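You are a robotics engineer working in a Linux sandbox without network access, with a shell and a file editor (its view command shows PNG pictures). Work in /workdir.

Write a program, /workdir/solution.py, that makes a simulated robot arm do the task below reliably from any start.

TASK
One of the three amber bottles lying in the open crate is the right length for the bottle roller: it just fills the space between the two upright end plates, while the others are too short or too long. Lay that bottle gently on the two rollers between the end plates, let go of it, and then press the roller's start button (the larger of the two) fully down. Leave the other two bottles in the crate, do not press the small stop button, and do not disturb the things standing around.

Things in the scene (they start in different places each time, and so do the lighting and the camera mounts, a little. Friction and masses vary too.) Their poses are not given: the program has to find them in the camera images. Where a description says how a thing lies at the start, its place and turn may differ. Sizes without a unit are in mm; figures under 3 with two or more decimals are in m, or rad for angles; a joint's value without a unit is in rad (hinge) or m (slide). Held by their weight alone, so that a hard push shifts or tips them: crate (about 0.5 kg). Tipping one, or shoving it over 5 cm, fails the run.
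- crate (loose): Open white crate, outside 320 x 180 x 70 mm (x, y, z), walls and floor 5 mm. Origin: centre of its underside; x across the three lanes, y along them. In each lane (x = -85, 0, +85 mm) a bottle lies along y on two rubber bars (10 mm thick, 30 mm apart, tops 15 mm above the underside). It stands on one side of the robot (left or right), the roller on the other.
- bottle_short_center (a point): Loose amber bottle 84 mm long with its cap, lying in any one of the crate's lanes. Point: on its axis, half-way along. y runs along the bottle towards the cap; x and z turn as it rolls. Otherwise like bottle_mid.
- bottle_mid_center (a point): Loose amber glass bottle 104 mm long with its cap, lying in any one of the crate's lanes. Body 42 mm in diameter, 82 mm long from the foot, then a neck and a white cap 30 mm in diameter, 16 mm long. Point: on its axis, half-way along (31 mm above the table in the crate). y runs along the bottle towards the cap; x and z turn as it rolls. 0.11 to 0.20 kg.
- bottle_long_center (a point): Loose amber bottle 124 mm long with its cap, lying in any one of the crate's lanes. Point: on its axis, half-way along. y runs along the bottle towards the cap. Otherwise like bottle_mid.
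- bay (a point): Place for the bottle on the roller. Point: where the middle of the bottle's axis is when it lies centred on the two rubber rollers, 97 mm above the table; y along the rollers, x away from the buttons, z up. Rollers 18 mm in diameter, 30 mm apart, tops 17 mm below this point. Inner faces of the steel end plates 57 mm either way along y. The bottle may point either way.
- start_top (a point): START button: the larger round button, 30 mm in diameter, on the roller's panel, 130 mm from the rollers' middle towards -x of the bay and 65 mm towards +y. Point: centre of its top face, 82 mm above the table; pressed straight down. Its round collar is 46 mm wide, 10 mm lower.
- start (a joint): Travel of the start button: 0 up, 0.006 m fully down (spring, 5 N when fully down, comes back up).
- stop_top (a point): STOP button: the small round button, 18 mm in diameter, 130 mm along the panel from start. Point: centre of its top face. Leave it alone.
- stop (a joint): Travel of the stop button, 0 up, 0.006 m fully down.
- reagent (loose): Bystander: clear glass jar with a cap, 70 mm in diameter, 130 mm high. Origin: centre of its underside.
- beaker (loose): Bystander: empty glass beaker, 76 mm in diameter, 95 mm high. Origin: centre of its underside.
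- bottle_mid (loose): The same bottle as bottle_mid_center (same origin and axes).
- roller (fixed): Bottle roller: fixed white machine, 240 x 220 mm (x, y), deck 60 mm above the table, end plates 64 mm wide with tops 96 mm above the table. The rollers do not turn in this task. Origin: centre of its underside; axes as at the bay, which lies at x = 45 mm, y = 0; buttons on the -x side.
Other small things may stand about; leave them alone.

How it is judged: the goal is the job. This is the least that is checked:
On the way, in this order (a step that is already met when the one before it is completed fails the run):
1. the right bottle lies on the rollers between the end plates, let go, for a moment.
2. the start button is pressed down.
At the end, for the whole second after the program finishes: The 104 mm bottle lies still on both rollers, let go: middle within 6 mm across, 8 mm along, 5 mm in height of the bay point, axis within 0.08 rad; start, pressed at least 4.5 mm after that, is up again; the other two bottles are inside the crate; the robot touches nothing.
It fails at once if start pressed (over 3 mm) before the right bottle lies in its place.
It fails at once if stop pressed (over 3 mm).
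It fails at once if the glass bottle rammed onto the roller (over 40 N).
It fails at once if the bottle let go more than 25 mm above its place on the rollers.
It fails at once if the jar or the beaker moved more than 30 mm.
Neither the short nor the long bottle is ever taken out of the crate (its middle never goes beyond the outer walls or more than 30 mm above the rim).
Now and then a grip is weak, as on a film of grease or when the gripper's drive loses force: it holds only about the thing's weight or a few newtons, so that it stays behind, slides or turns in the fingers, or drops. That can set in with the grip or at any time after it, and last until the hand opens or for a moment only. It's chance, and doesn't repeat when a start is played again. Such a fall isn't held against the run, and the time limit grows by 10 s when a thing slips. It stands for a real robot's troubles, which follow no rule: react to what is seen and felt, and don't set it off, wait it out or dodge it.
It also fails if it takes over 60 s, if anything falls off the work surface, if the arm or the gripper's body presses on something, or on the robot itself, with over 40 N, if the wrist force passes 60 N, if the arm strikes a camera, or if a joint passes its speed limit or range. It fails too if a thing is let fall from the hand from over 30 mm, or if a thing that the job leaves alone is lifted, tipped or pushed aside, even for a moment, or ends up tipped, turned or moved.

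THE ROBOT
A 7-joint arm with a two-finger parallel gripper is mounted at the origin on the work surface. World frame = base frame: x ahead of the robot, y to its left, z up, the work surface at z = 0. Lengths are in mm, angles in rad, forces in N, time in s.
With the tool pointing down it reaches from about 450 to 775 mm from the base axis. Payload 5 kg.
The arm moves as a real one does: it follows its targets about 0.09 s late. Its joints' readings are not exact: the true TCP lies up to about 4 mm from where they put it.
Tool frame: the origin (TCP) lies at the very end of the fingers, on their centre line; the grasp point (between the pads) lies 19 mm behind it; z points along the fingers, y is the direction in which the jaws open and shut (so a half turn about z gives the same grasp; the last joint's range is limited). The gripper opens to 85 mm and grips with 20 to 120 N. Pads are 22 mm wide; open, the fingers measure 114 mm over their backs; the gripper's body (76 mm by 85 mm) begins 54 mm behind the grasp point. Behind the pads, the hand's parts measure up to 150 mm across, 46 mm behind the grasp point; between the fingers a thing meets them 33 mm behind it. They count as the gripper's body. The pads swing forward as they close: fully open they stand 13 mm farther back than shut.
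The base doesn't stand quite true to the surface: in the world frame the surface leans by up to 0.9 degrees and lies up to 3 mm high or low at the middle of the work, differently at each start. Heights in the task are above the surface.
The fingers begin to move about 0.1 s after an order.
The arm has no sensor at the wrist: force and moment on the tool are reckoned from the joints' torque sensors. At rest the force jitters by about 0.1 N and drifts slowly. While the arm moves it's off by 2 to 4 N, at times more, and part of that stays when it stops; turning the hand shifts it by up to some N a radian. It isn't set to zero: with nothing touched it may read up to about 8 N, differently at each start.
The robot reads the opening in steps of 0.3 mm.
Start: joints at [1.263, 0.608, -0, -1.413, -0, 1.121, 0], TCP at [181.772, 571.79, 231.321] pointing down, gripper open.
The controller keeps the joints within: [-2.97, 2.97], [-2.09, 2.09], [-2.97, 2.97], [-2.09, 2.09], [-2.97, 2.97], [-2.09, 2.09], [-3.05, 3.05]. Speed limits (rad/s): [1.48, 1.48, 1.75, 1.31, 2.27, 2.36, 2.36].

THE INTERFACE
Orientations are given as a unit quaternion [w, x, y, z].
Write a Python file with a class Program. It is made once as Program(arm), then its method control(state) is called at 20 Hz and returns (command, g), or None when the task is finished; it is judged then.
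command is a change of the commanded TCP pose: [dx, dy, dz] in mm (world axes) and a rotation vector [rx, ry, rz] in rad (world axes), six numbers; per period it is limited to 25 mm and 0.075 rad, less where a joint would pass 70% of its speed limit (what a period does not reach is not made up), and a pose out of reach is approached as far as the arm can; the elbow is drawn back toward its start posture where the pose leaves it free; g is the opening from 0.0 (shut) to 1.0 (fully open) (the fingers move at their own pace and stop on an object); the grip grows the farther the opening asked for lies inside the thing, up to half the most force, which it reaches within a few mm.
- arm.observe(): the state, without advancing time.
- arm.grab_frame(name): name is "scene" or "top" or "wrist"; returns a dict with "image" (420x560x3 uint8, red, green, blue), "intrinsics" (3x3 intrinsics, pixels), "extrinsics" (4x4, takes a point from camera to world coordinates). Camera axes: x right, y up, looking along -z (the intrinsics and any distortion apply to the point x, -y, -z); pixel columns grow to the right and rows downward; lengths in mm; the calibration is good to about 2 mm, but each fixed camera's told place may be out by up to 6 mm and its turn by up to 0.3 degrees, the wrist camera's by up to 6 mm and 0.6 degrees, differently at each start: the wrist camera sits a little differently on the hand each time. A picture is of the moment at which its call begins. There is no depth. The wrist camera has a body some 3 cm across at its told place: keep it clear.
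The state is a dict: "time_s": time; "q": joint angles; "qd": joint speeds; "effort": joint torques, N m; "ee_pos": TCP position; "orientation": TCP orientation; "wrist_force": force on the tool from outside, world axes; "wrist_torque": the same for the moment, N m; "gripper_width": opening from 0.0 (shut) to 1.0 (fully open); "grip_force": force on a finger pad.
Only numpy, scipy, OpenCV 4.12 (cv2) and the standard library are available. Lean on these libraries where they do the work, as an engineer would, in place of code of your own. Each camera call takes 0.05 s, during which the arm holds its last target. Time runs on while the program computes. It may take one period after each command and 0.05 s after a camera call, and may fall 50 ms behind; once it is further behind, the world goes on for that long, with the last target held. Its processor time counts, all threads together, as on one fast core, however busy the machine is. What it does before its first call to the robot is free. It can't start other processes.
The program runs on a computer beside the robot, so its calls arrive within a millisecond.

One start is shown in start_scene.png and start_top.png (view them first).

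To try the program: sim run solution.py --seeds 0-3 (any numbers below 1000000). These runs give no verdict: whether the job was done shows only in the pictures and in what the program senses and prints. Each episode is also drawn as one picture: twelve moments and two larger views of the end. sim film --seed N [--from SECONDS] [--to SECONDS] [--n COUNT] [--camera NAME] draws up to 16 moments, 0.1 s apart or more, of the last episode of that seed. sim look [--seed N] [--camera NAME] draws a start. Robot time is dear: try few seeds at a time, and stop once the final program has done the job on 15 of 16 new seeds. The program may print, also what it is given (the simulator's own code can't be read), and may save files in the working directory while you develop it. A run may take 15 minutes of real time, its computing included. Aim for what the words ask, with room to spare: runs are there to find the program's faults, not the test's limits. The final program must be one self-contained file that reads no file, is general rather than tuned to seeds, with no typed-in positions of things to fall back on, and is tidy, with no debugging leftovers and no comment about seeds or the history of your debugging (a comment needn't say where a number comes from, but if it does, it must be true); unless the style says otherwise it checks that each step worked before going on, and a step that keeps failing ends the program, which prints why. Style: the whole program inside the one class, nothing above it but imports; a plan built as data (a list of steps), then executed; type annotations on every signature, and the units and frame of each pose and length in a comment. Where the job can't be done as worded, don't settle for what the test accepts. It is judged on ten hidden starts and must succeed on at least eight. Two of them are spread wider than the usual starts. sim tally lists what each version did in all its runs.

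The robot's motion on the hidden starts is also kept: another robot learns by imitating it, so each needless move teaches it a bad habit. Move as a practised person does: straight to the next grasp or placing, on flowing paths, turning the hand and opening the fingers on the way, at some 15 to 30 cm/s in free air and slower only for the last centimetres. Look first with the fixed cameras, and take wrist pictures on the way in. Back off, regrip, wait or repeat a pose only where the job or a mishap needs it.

```bash
cd /workdir; ls -la; sim --help; nproc; python3 -c "import cv2,scipy,numpy;print(cv2.__version__,scipy.__version__,numpy.__version__)"
```

View /workdir/start_scene.png

View /workdir/start_top.png

```text
total 568
drwxr-xr-x  3 agent agent   4096 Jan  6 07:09 .
drwxr-xr-x 23 root  root    4096 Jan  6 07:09 ..
drwxr-xr-x  2 agent agent   4096 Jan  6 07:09 pics
-rw-r--r--  1 agent agent 294793 Jan  1  1970 start_scene.png
-rw-r--r--  1 agent agent 273353 Jan  1  1970 start_top.png
usage: sim [-h] {run,look,film,tally} ...

positional arguments:
  {run,look,film,tally}

options:
  -h, --help            show this help message and exit
4
4.12.0 1.16.1 2.3.5
```

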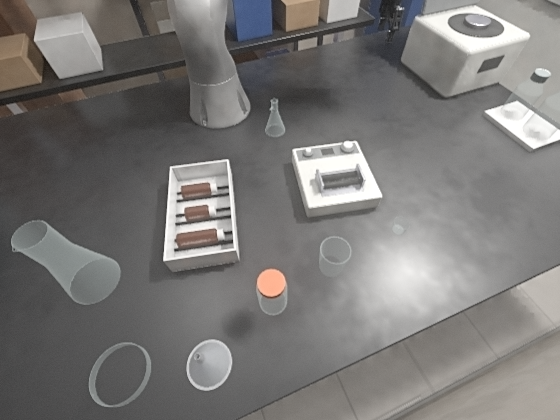

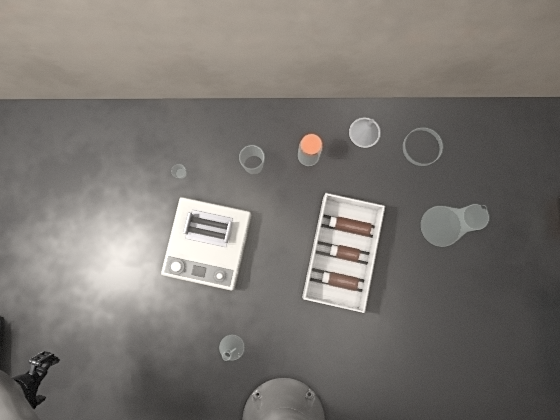

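```bash
cd /workdir; for c in run look film tally; do sim $c --help; done; ls pics; python3 -c "import PIL; print(PIL.__version__)"; python3 -c "import matplotlib"; sim tally
```

```text
usage: sim run [-h] [--seeds SEEDS] [--film] program

positional arguments:
  program

options:
  -h, --help     show this help message and exit
  --seeds SEEDS
  --film
usage: sim look [-h] [--seed SEED] [--camera CAMERA]

options:
  -h, --help       show this help message and exit
  --seed SEED
  --camera CAMERA
usage: sim film [-h] [--seed SEED] [--from START] [--to STOP] [--n N]
                [--camera CAMERA]

options:
  -h, --help       show this help message and exit
  --seed SEED
  --from START
  --to STOP
  --n N
  --camera CAMERA
usage: sim tally [-h] [program]

positional arguments:
  program

options:
  -h, --help  show this help message and exit
12.3.0
no runs yet
Traceback (most recent call last):
  File "<string>", line 1, in <module>
    import matplotlib
ModuleNotFoundError: No module named 'matplotlib'
```

```bash
cd /workdir; mkdir -p data; cat > grab.py <<'E'
import numpy as np, pickle, glob
class Program:
    def __init__(self, arm):
        self.arm=arm
    def control(self, s):
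        d={n:self.arm.grab_frame(n) for n in ("scene","top","wrist")}
        d['state']=s
        n=len(glob.glob('/workdir/data/g*.pkl'))
        pickle.dump(d,open(f'/workdir/data/g{n:02d}.pkl','wb'))
        if n==0:
            print(s)
        for k in ("scene","top","wrist"): print(k,{a:(np.round(b,3).tolist() if a!='image' else 0) for a,b in d[k].items()})
        return None
E
time sim run grab.py --seeds 0-1; ls data pics
```

```text
seed 0: ran (1.45 s)
  peaks (forces smoothed over 0.04 s; joint_speed as a share of its limit): {'wrist_N': 0.03, 'joint_speed': 0.0}
  printed:
    scene {'image': 0, 'intrinsics': [[290.03, 0.0, 278.657], [0.0, 290.03, 211.092], [0.0, 0.0, 1.0]], 'extrinsics': [[0.304, -0.803, 0.513, 1008.572], [0.953, 0.249, -0.174, -145.585], [0.012, 0.542, 0.841, 728.366], [0.0, 0.0, 0.0, 1.0]]}
    top {'image': 0, 'intrinsics': [[417.798, 0.0, 280.708], [0.0, 417.798, 210.387], [0.0, 0.0, 1.0]], 'extrinsics': [[-0.007, 0.99, -0.14, 454.342], [-1.0, -0.008, -0.006, -32.451], [-0.007, 0.14, 0.99, 1304.791], [0.0, 0.0, 0.0, 1.0]]}
    wrist {'image': 0, 'intrinsics': [[306.782, 0.0, 285.022], [0.0, 306.782, 210.871], [0.0, 0.0, 1.0]], 'extrinsics': [[0.953, 0.293, 0.078, 186.809], [-0.303, 0.921, 0.246, 639.926], [-0.0, -0.258, 0.966, 375.444], [0.0, 0.0, 0.0, 1.0]]}
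seed 1: ran (1.45 s)
  peaks (forces smoothed over 0.04 s; joint_speed as a share of its limit): {'wrist_N': 0.03, 'joint_speed': 0.0}
  printed:
    {'time_s': 0.0, 'q': array([ 1.26300329e+00,  6.07808740e-01,  3.47318147e-06, -1.41321236e+00,
            5.28586152e-06,  1.12060875e+00, -7.82131674e-06]), 'qd': array([-0.00102202, -0.00024509,  0.00154998,  0.000766  ,  0.00046799,
            0.00078131,  0.00054516]), 'effort': array([ -0.28193559, -58.24185869,  -0.4134562 ,  25.35237527,
            -0.62333083,  -0.51082599,  -0.06061153]), 'ee_pos': array([181.76378268, 571.78276072, 231.3113986 ]), 'orientation': array([ 8.25791190e-06,  8.07139441e-01,  5.90360841e-01, -1.70009712e-05]), 'wrist_force': array([-0.40076014, -3.13477829, -0.68466114]), 'wrist_torque': array([-0.12383382,  0.03586739, -0.11859183]), 'grip_force': 0.0, 'gripper_width': 1.0002927400468384}
    scene {'image': 0, 'intrinsics': [[290.03, 0.0, 278.657], [0.0, 290.03, 211.092], [0.0, 0.0, 1.0]], 'extrinsics': [[0.365, -0.759, 0.54, 1019.685], [0.931, 0.297, -0.213, -160.351], [0.001, 0.58, 0.815, 683.554], [0.0, 0.0, 0.0, 1.0]]}
    top {'image': 0, 'intrinsics': [[417.798, 0.0, 280.708], [0.0, 417.798, 210.387], [0.0, 0.0, 1.0]], 'extrinsics': [[-0.02, 0.991, -0.136, 452.952], [-1.0, -0.02, -0.0, -9.896], [-0.003, 0.136, 0.991, 1325.275], [0.0, 0.0, 0.0, 1.0]]}
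    wrist {'image': 0, 'intrinsics': [[306.782, 0.0, 285.022], [0.0, 306.782, 210.871], [0.0, 0.0, 1.0]], 'extrinsics': [[0.953, 0.293, 0.078, 186.818], [-0.303, 0.921, 0.246, 639.922], [-0.0, -0.258, 0.966, 375.448], [0.0, 0.0, 0.0, 1.0]]}
2 run
data:
g00.pkl
g01.pkl

pics:

real	0m3.141s
user	0m0.026s
sys	0m0.000s
```

```bash
cd /workdir; rm data/*; cat > grab.py <<'E'
import numpy as np, pickle, glob, hashlib
class Program:
    def __init__(self, arm):
        self.arm=arm
    def control(self, s):
        d={n:self.arm.grab_frame(n) for n in ("scene","top","wrist")}
        d['state']=s
        h=hashlib.md5(d['top']['extrinsics'].tobytes()).hexdigest()[:6]
        pickle.dump(d,open(f'/workdir/data/g_{h}.pkl','wb'))
        print(h, d['top'].keys())
        return None
E
sim run grab.py --seeds 0-15 > grab.log; python3 - <<'E'
import re,os
t=open('grab.log').read()
for m in re.finditer(r'seed (\d+):.*?printed:\s+(\w{6})',t,re.S):
    os.rename(f'data/g_{m[2]}.pkl',f'data/s{m[1]}.pkl')
import pickle,cv2,numpy as np
for cam in ('top','scene'):
    ims=[pickle.load(open(f'data/s{i}.pkl','rb'))[cam]['image'][:,:,::-1] for i in range(16)]
    cv2.imwrite(f'm_{cam}.png',np.vstack([np.hstack(ims[i*4:i*4+4]) for i in range(4)]))
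E
tail -5 grab.log; ls pics
```

View /workdir/m_top.png

View /workdir/m_scene.png

```text
seed 15: ran (1.45 s)
  peaks (forces smoothed over 0.04 s; joint_speed as a share of its limit): {'wrist_N': 0.04, 'joint_speed': 0.0}
  printed:
    43716a dict_keys(['image', 'intrinsics', 'extrinsics'])
16 run
```

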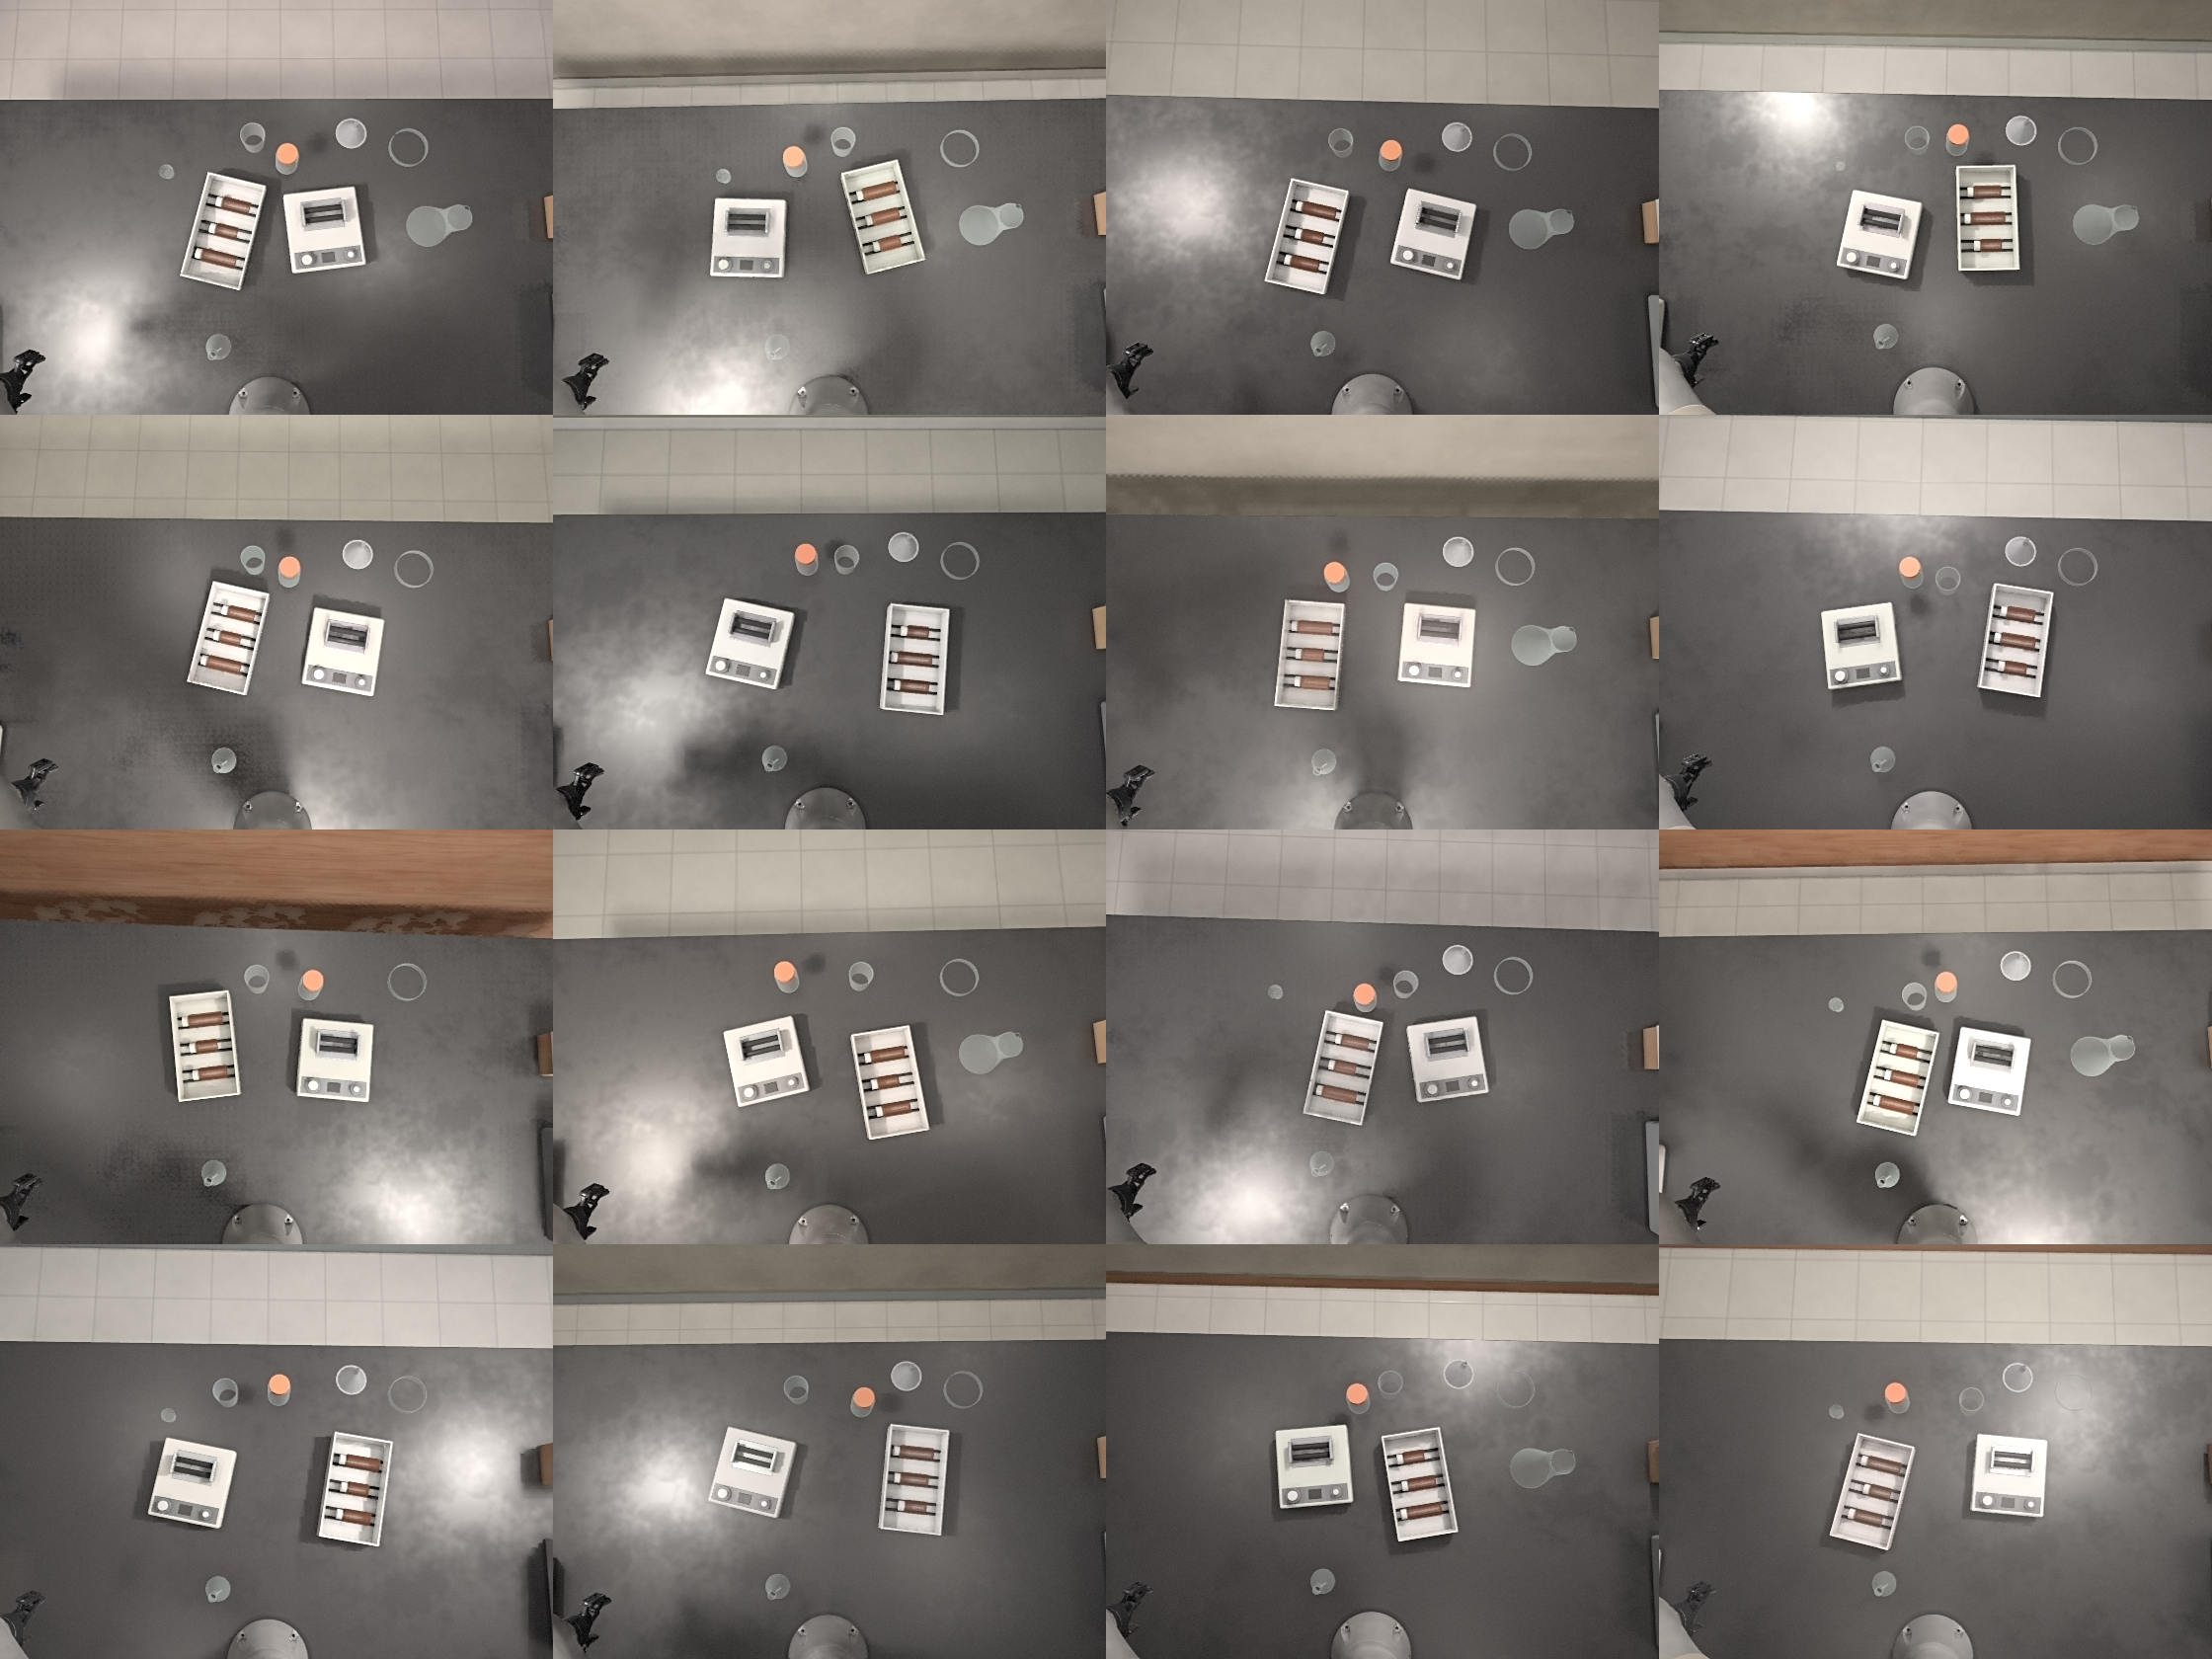

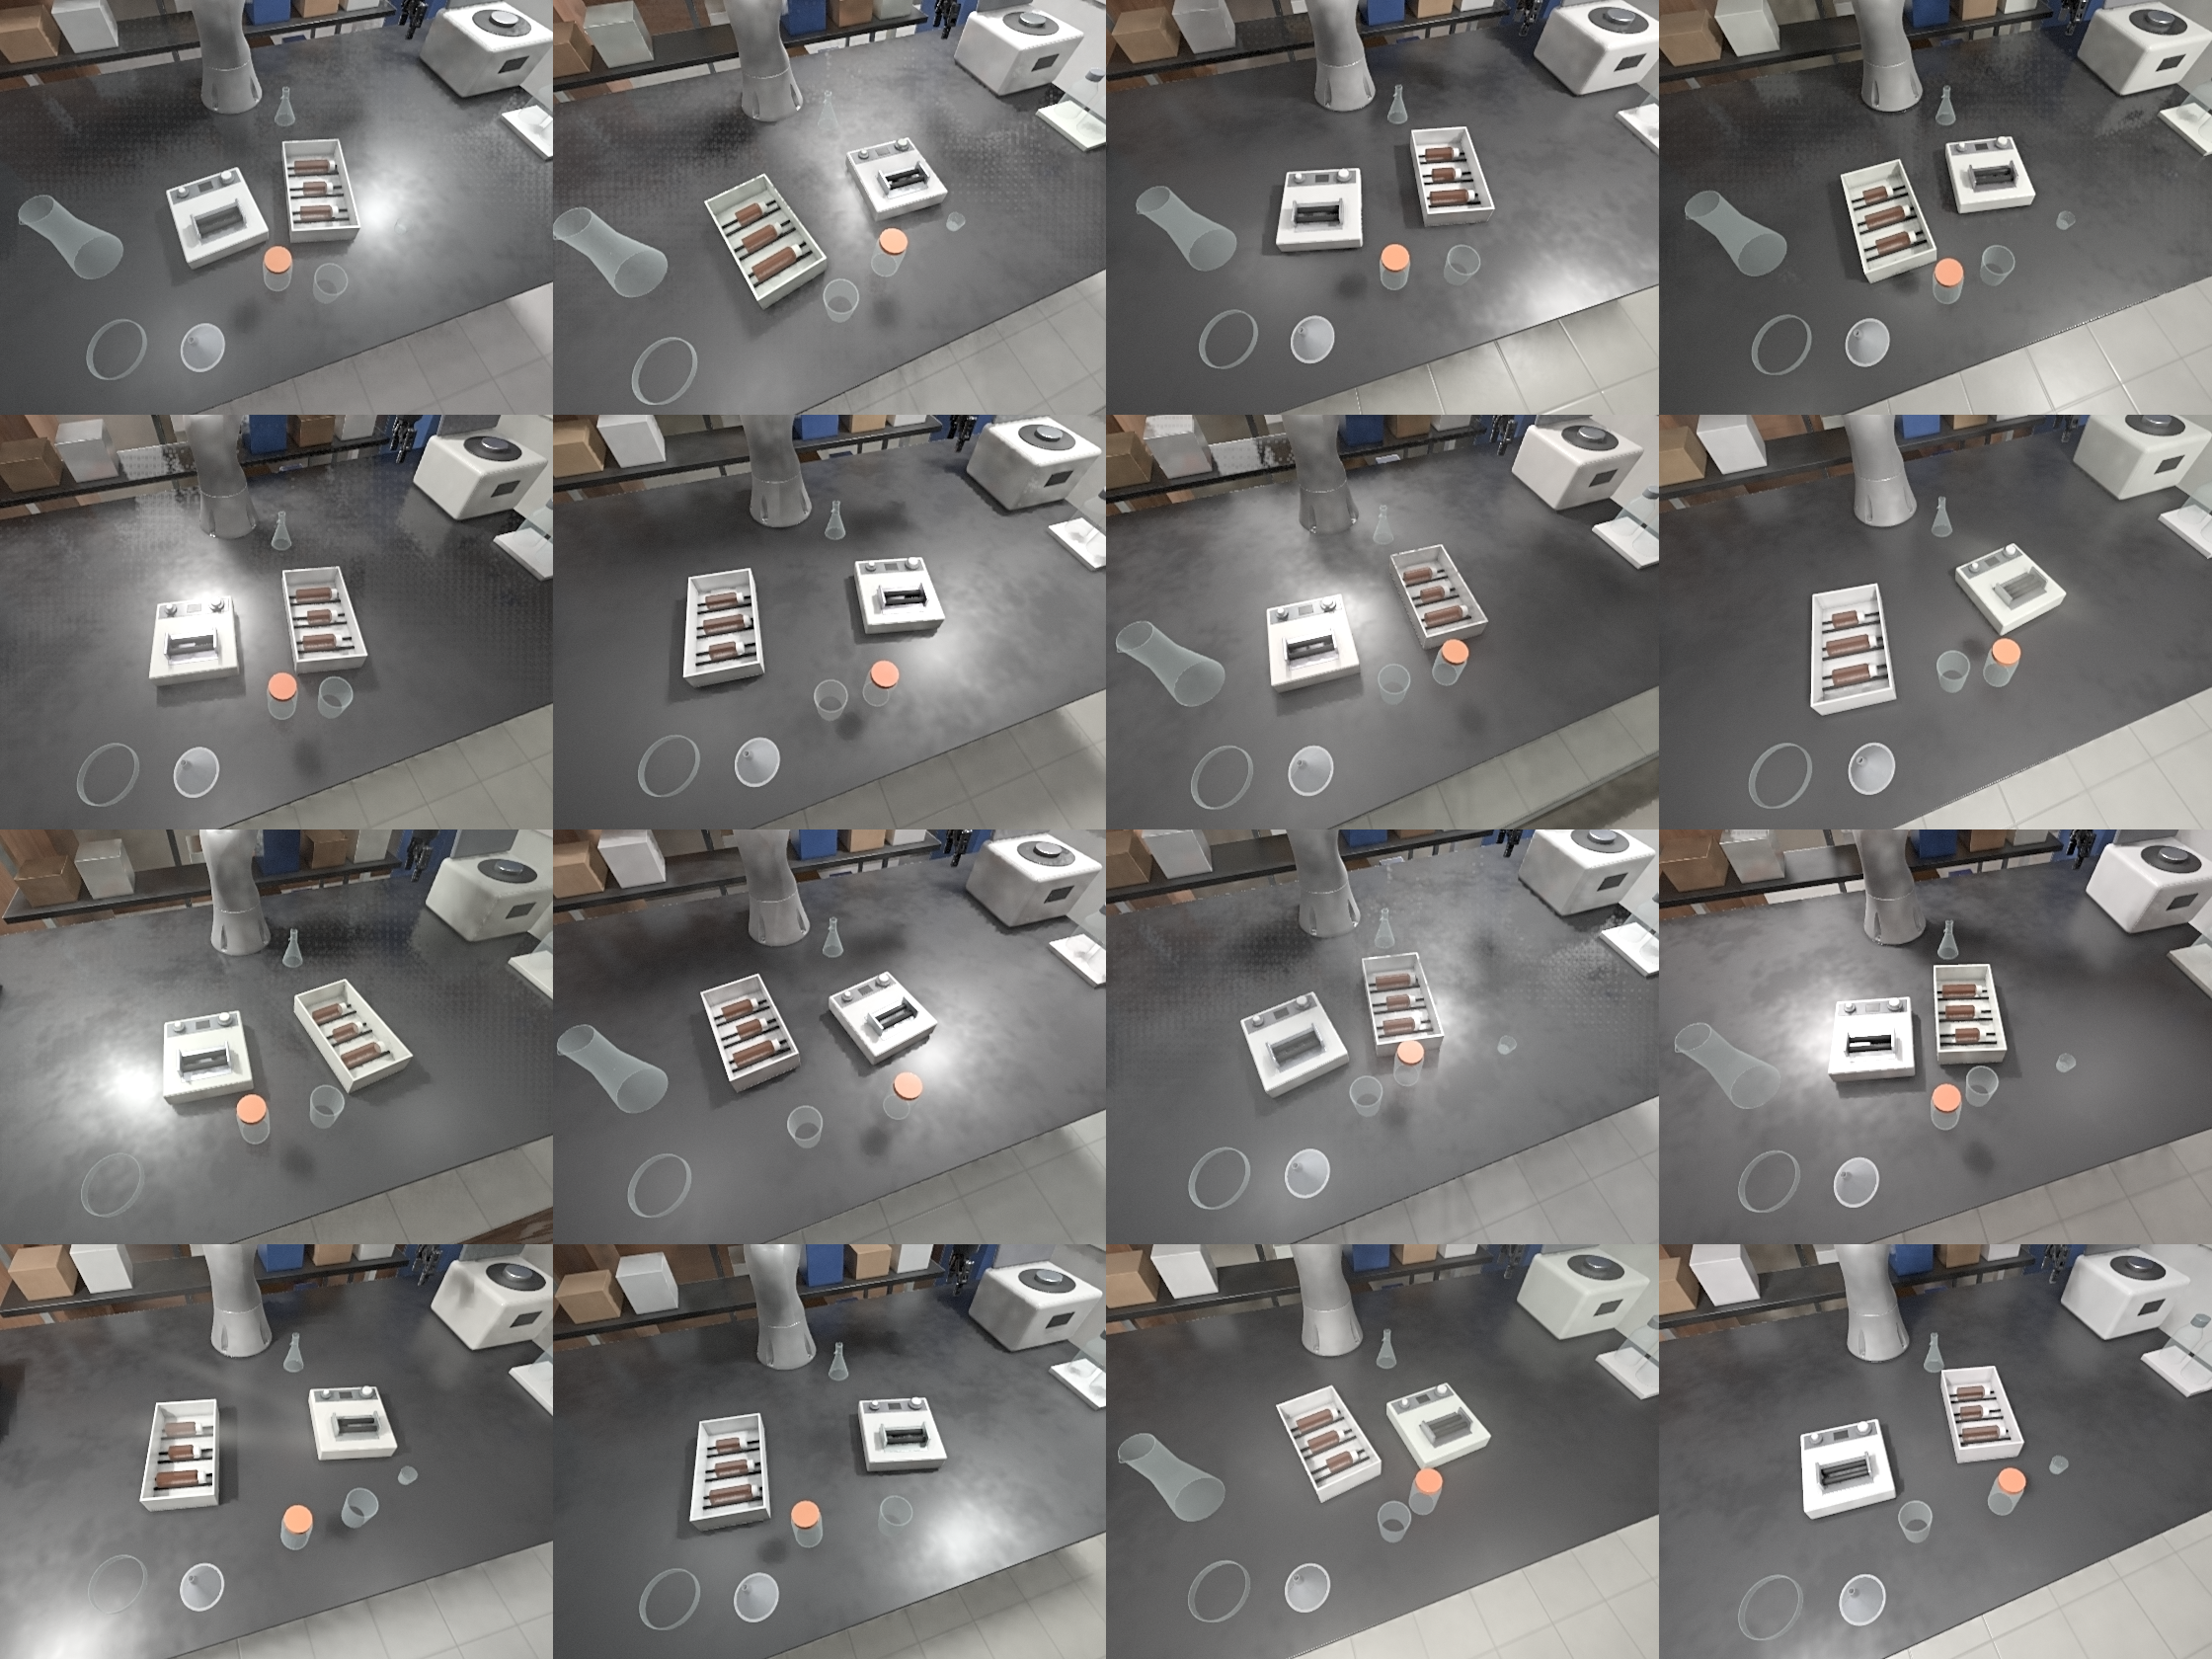

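```bash
cd /workdir; cat > util.py <<'E'
import pickle,cv2,numpy as np
def load(i): return pickle.load(open(f'/workdir/data/s{i}.pkl','rb'))
def proj(f,P):
    P=np.asarray(P,float);E=f['extrinsics'];K=f['intrinsics']
    c=(P-E[:3,3])@E[:3,:3]*[1,-1,-1]
    return c[...,:2]/c[...,2:]*[K[0,0],K[1,1]]+K[:2,2]
def back(f,uv,z):
    uv=np.asarray(uv,float);E=f['extrinsics'];K=f['intrinsics']
    d=(uv-K[:2,2])/[K[0,0],K[1,1]]
    d=np.concatenate([d*[1,-1],-np.ones(d.shape[:-1]+(1,))],-1)@E[:3,:3].T
    return E[:3,3]+d*((z-E[2,3])/d[...,2:])
E
python3 - <<'E'
from util import *
ims=[]
for i in (0,6,13,10):
    d=load(i); ims.append(cv2.resize(d['top']['image'][150:310,140:420,::-1],None,fx=3.6,fy=3.6,interpolation=cv2.INTER_CUBIC))
cv2.imwrite('z.png',np.vstack([np.hstack(ims[:2]),np.hstack(ims[2:])]))
cv2.imwrite('w.png',cv2.resize(load(0)['wrist']['image'][:,:,::-1],None,fx=2,fy=2))
from scipy.spatial.transform import Rotation as R
for i in range(4):
    d=load(i);s=d['state'];q=s['orientation'];Rm=R.from_quat(q,scalar_first=True).as_matrix();E=d['wrist']['extrinsics']
    print(Rm.T@(E[:3,3]-s['ee_pos']),(Rm.T@E[:3,:3]).round(3))
print(Rm)
E
```

View /workdir/z.png

View /workdir/w.png

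```text
[  66.45011307  -15.83805779 -144.11220162] [[ 0.     0.966  0.258]
 [ 1.    -0.     0.   ]
 [ 0.     0.258 -0.966]]
[  66.46319593  -15.82728581 -144.13928414] [[ 0.     0.966  0.258]
 [ 1.    -0.     0.   ]
 [ 0.     0.258 -0.966]]
[  66.46050822  -15.80345839 -144.13514178] [[ 0.     0.966  0.258]
 [ 1.    -0.     0.   ]
 [ 0.     0.258 -0.966]]
[  66.45457727  -15.83063701 -144.12907684] [[ 0.     0.966  0.258]
 [ 1.    -0.     0.   ]
 [ 0.     0.258 -0.966]]
[[ 3.02974532e-01  9.52998653e-01 -2.73799773e-05]
 [ 9.52998653e-01 -3.02974532e-01 -1.65006104e-06]
 [-9.86794176e-06 -2.55931550e-05 -1.00000000e+00]]
```

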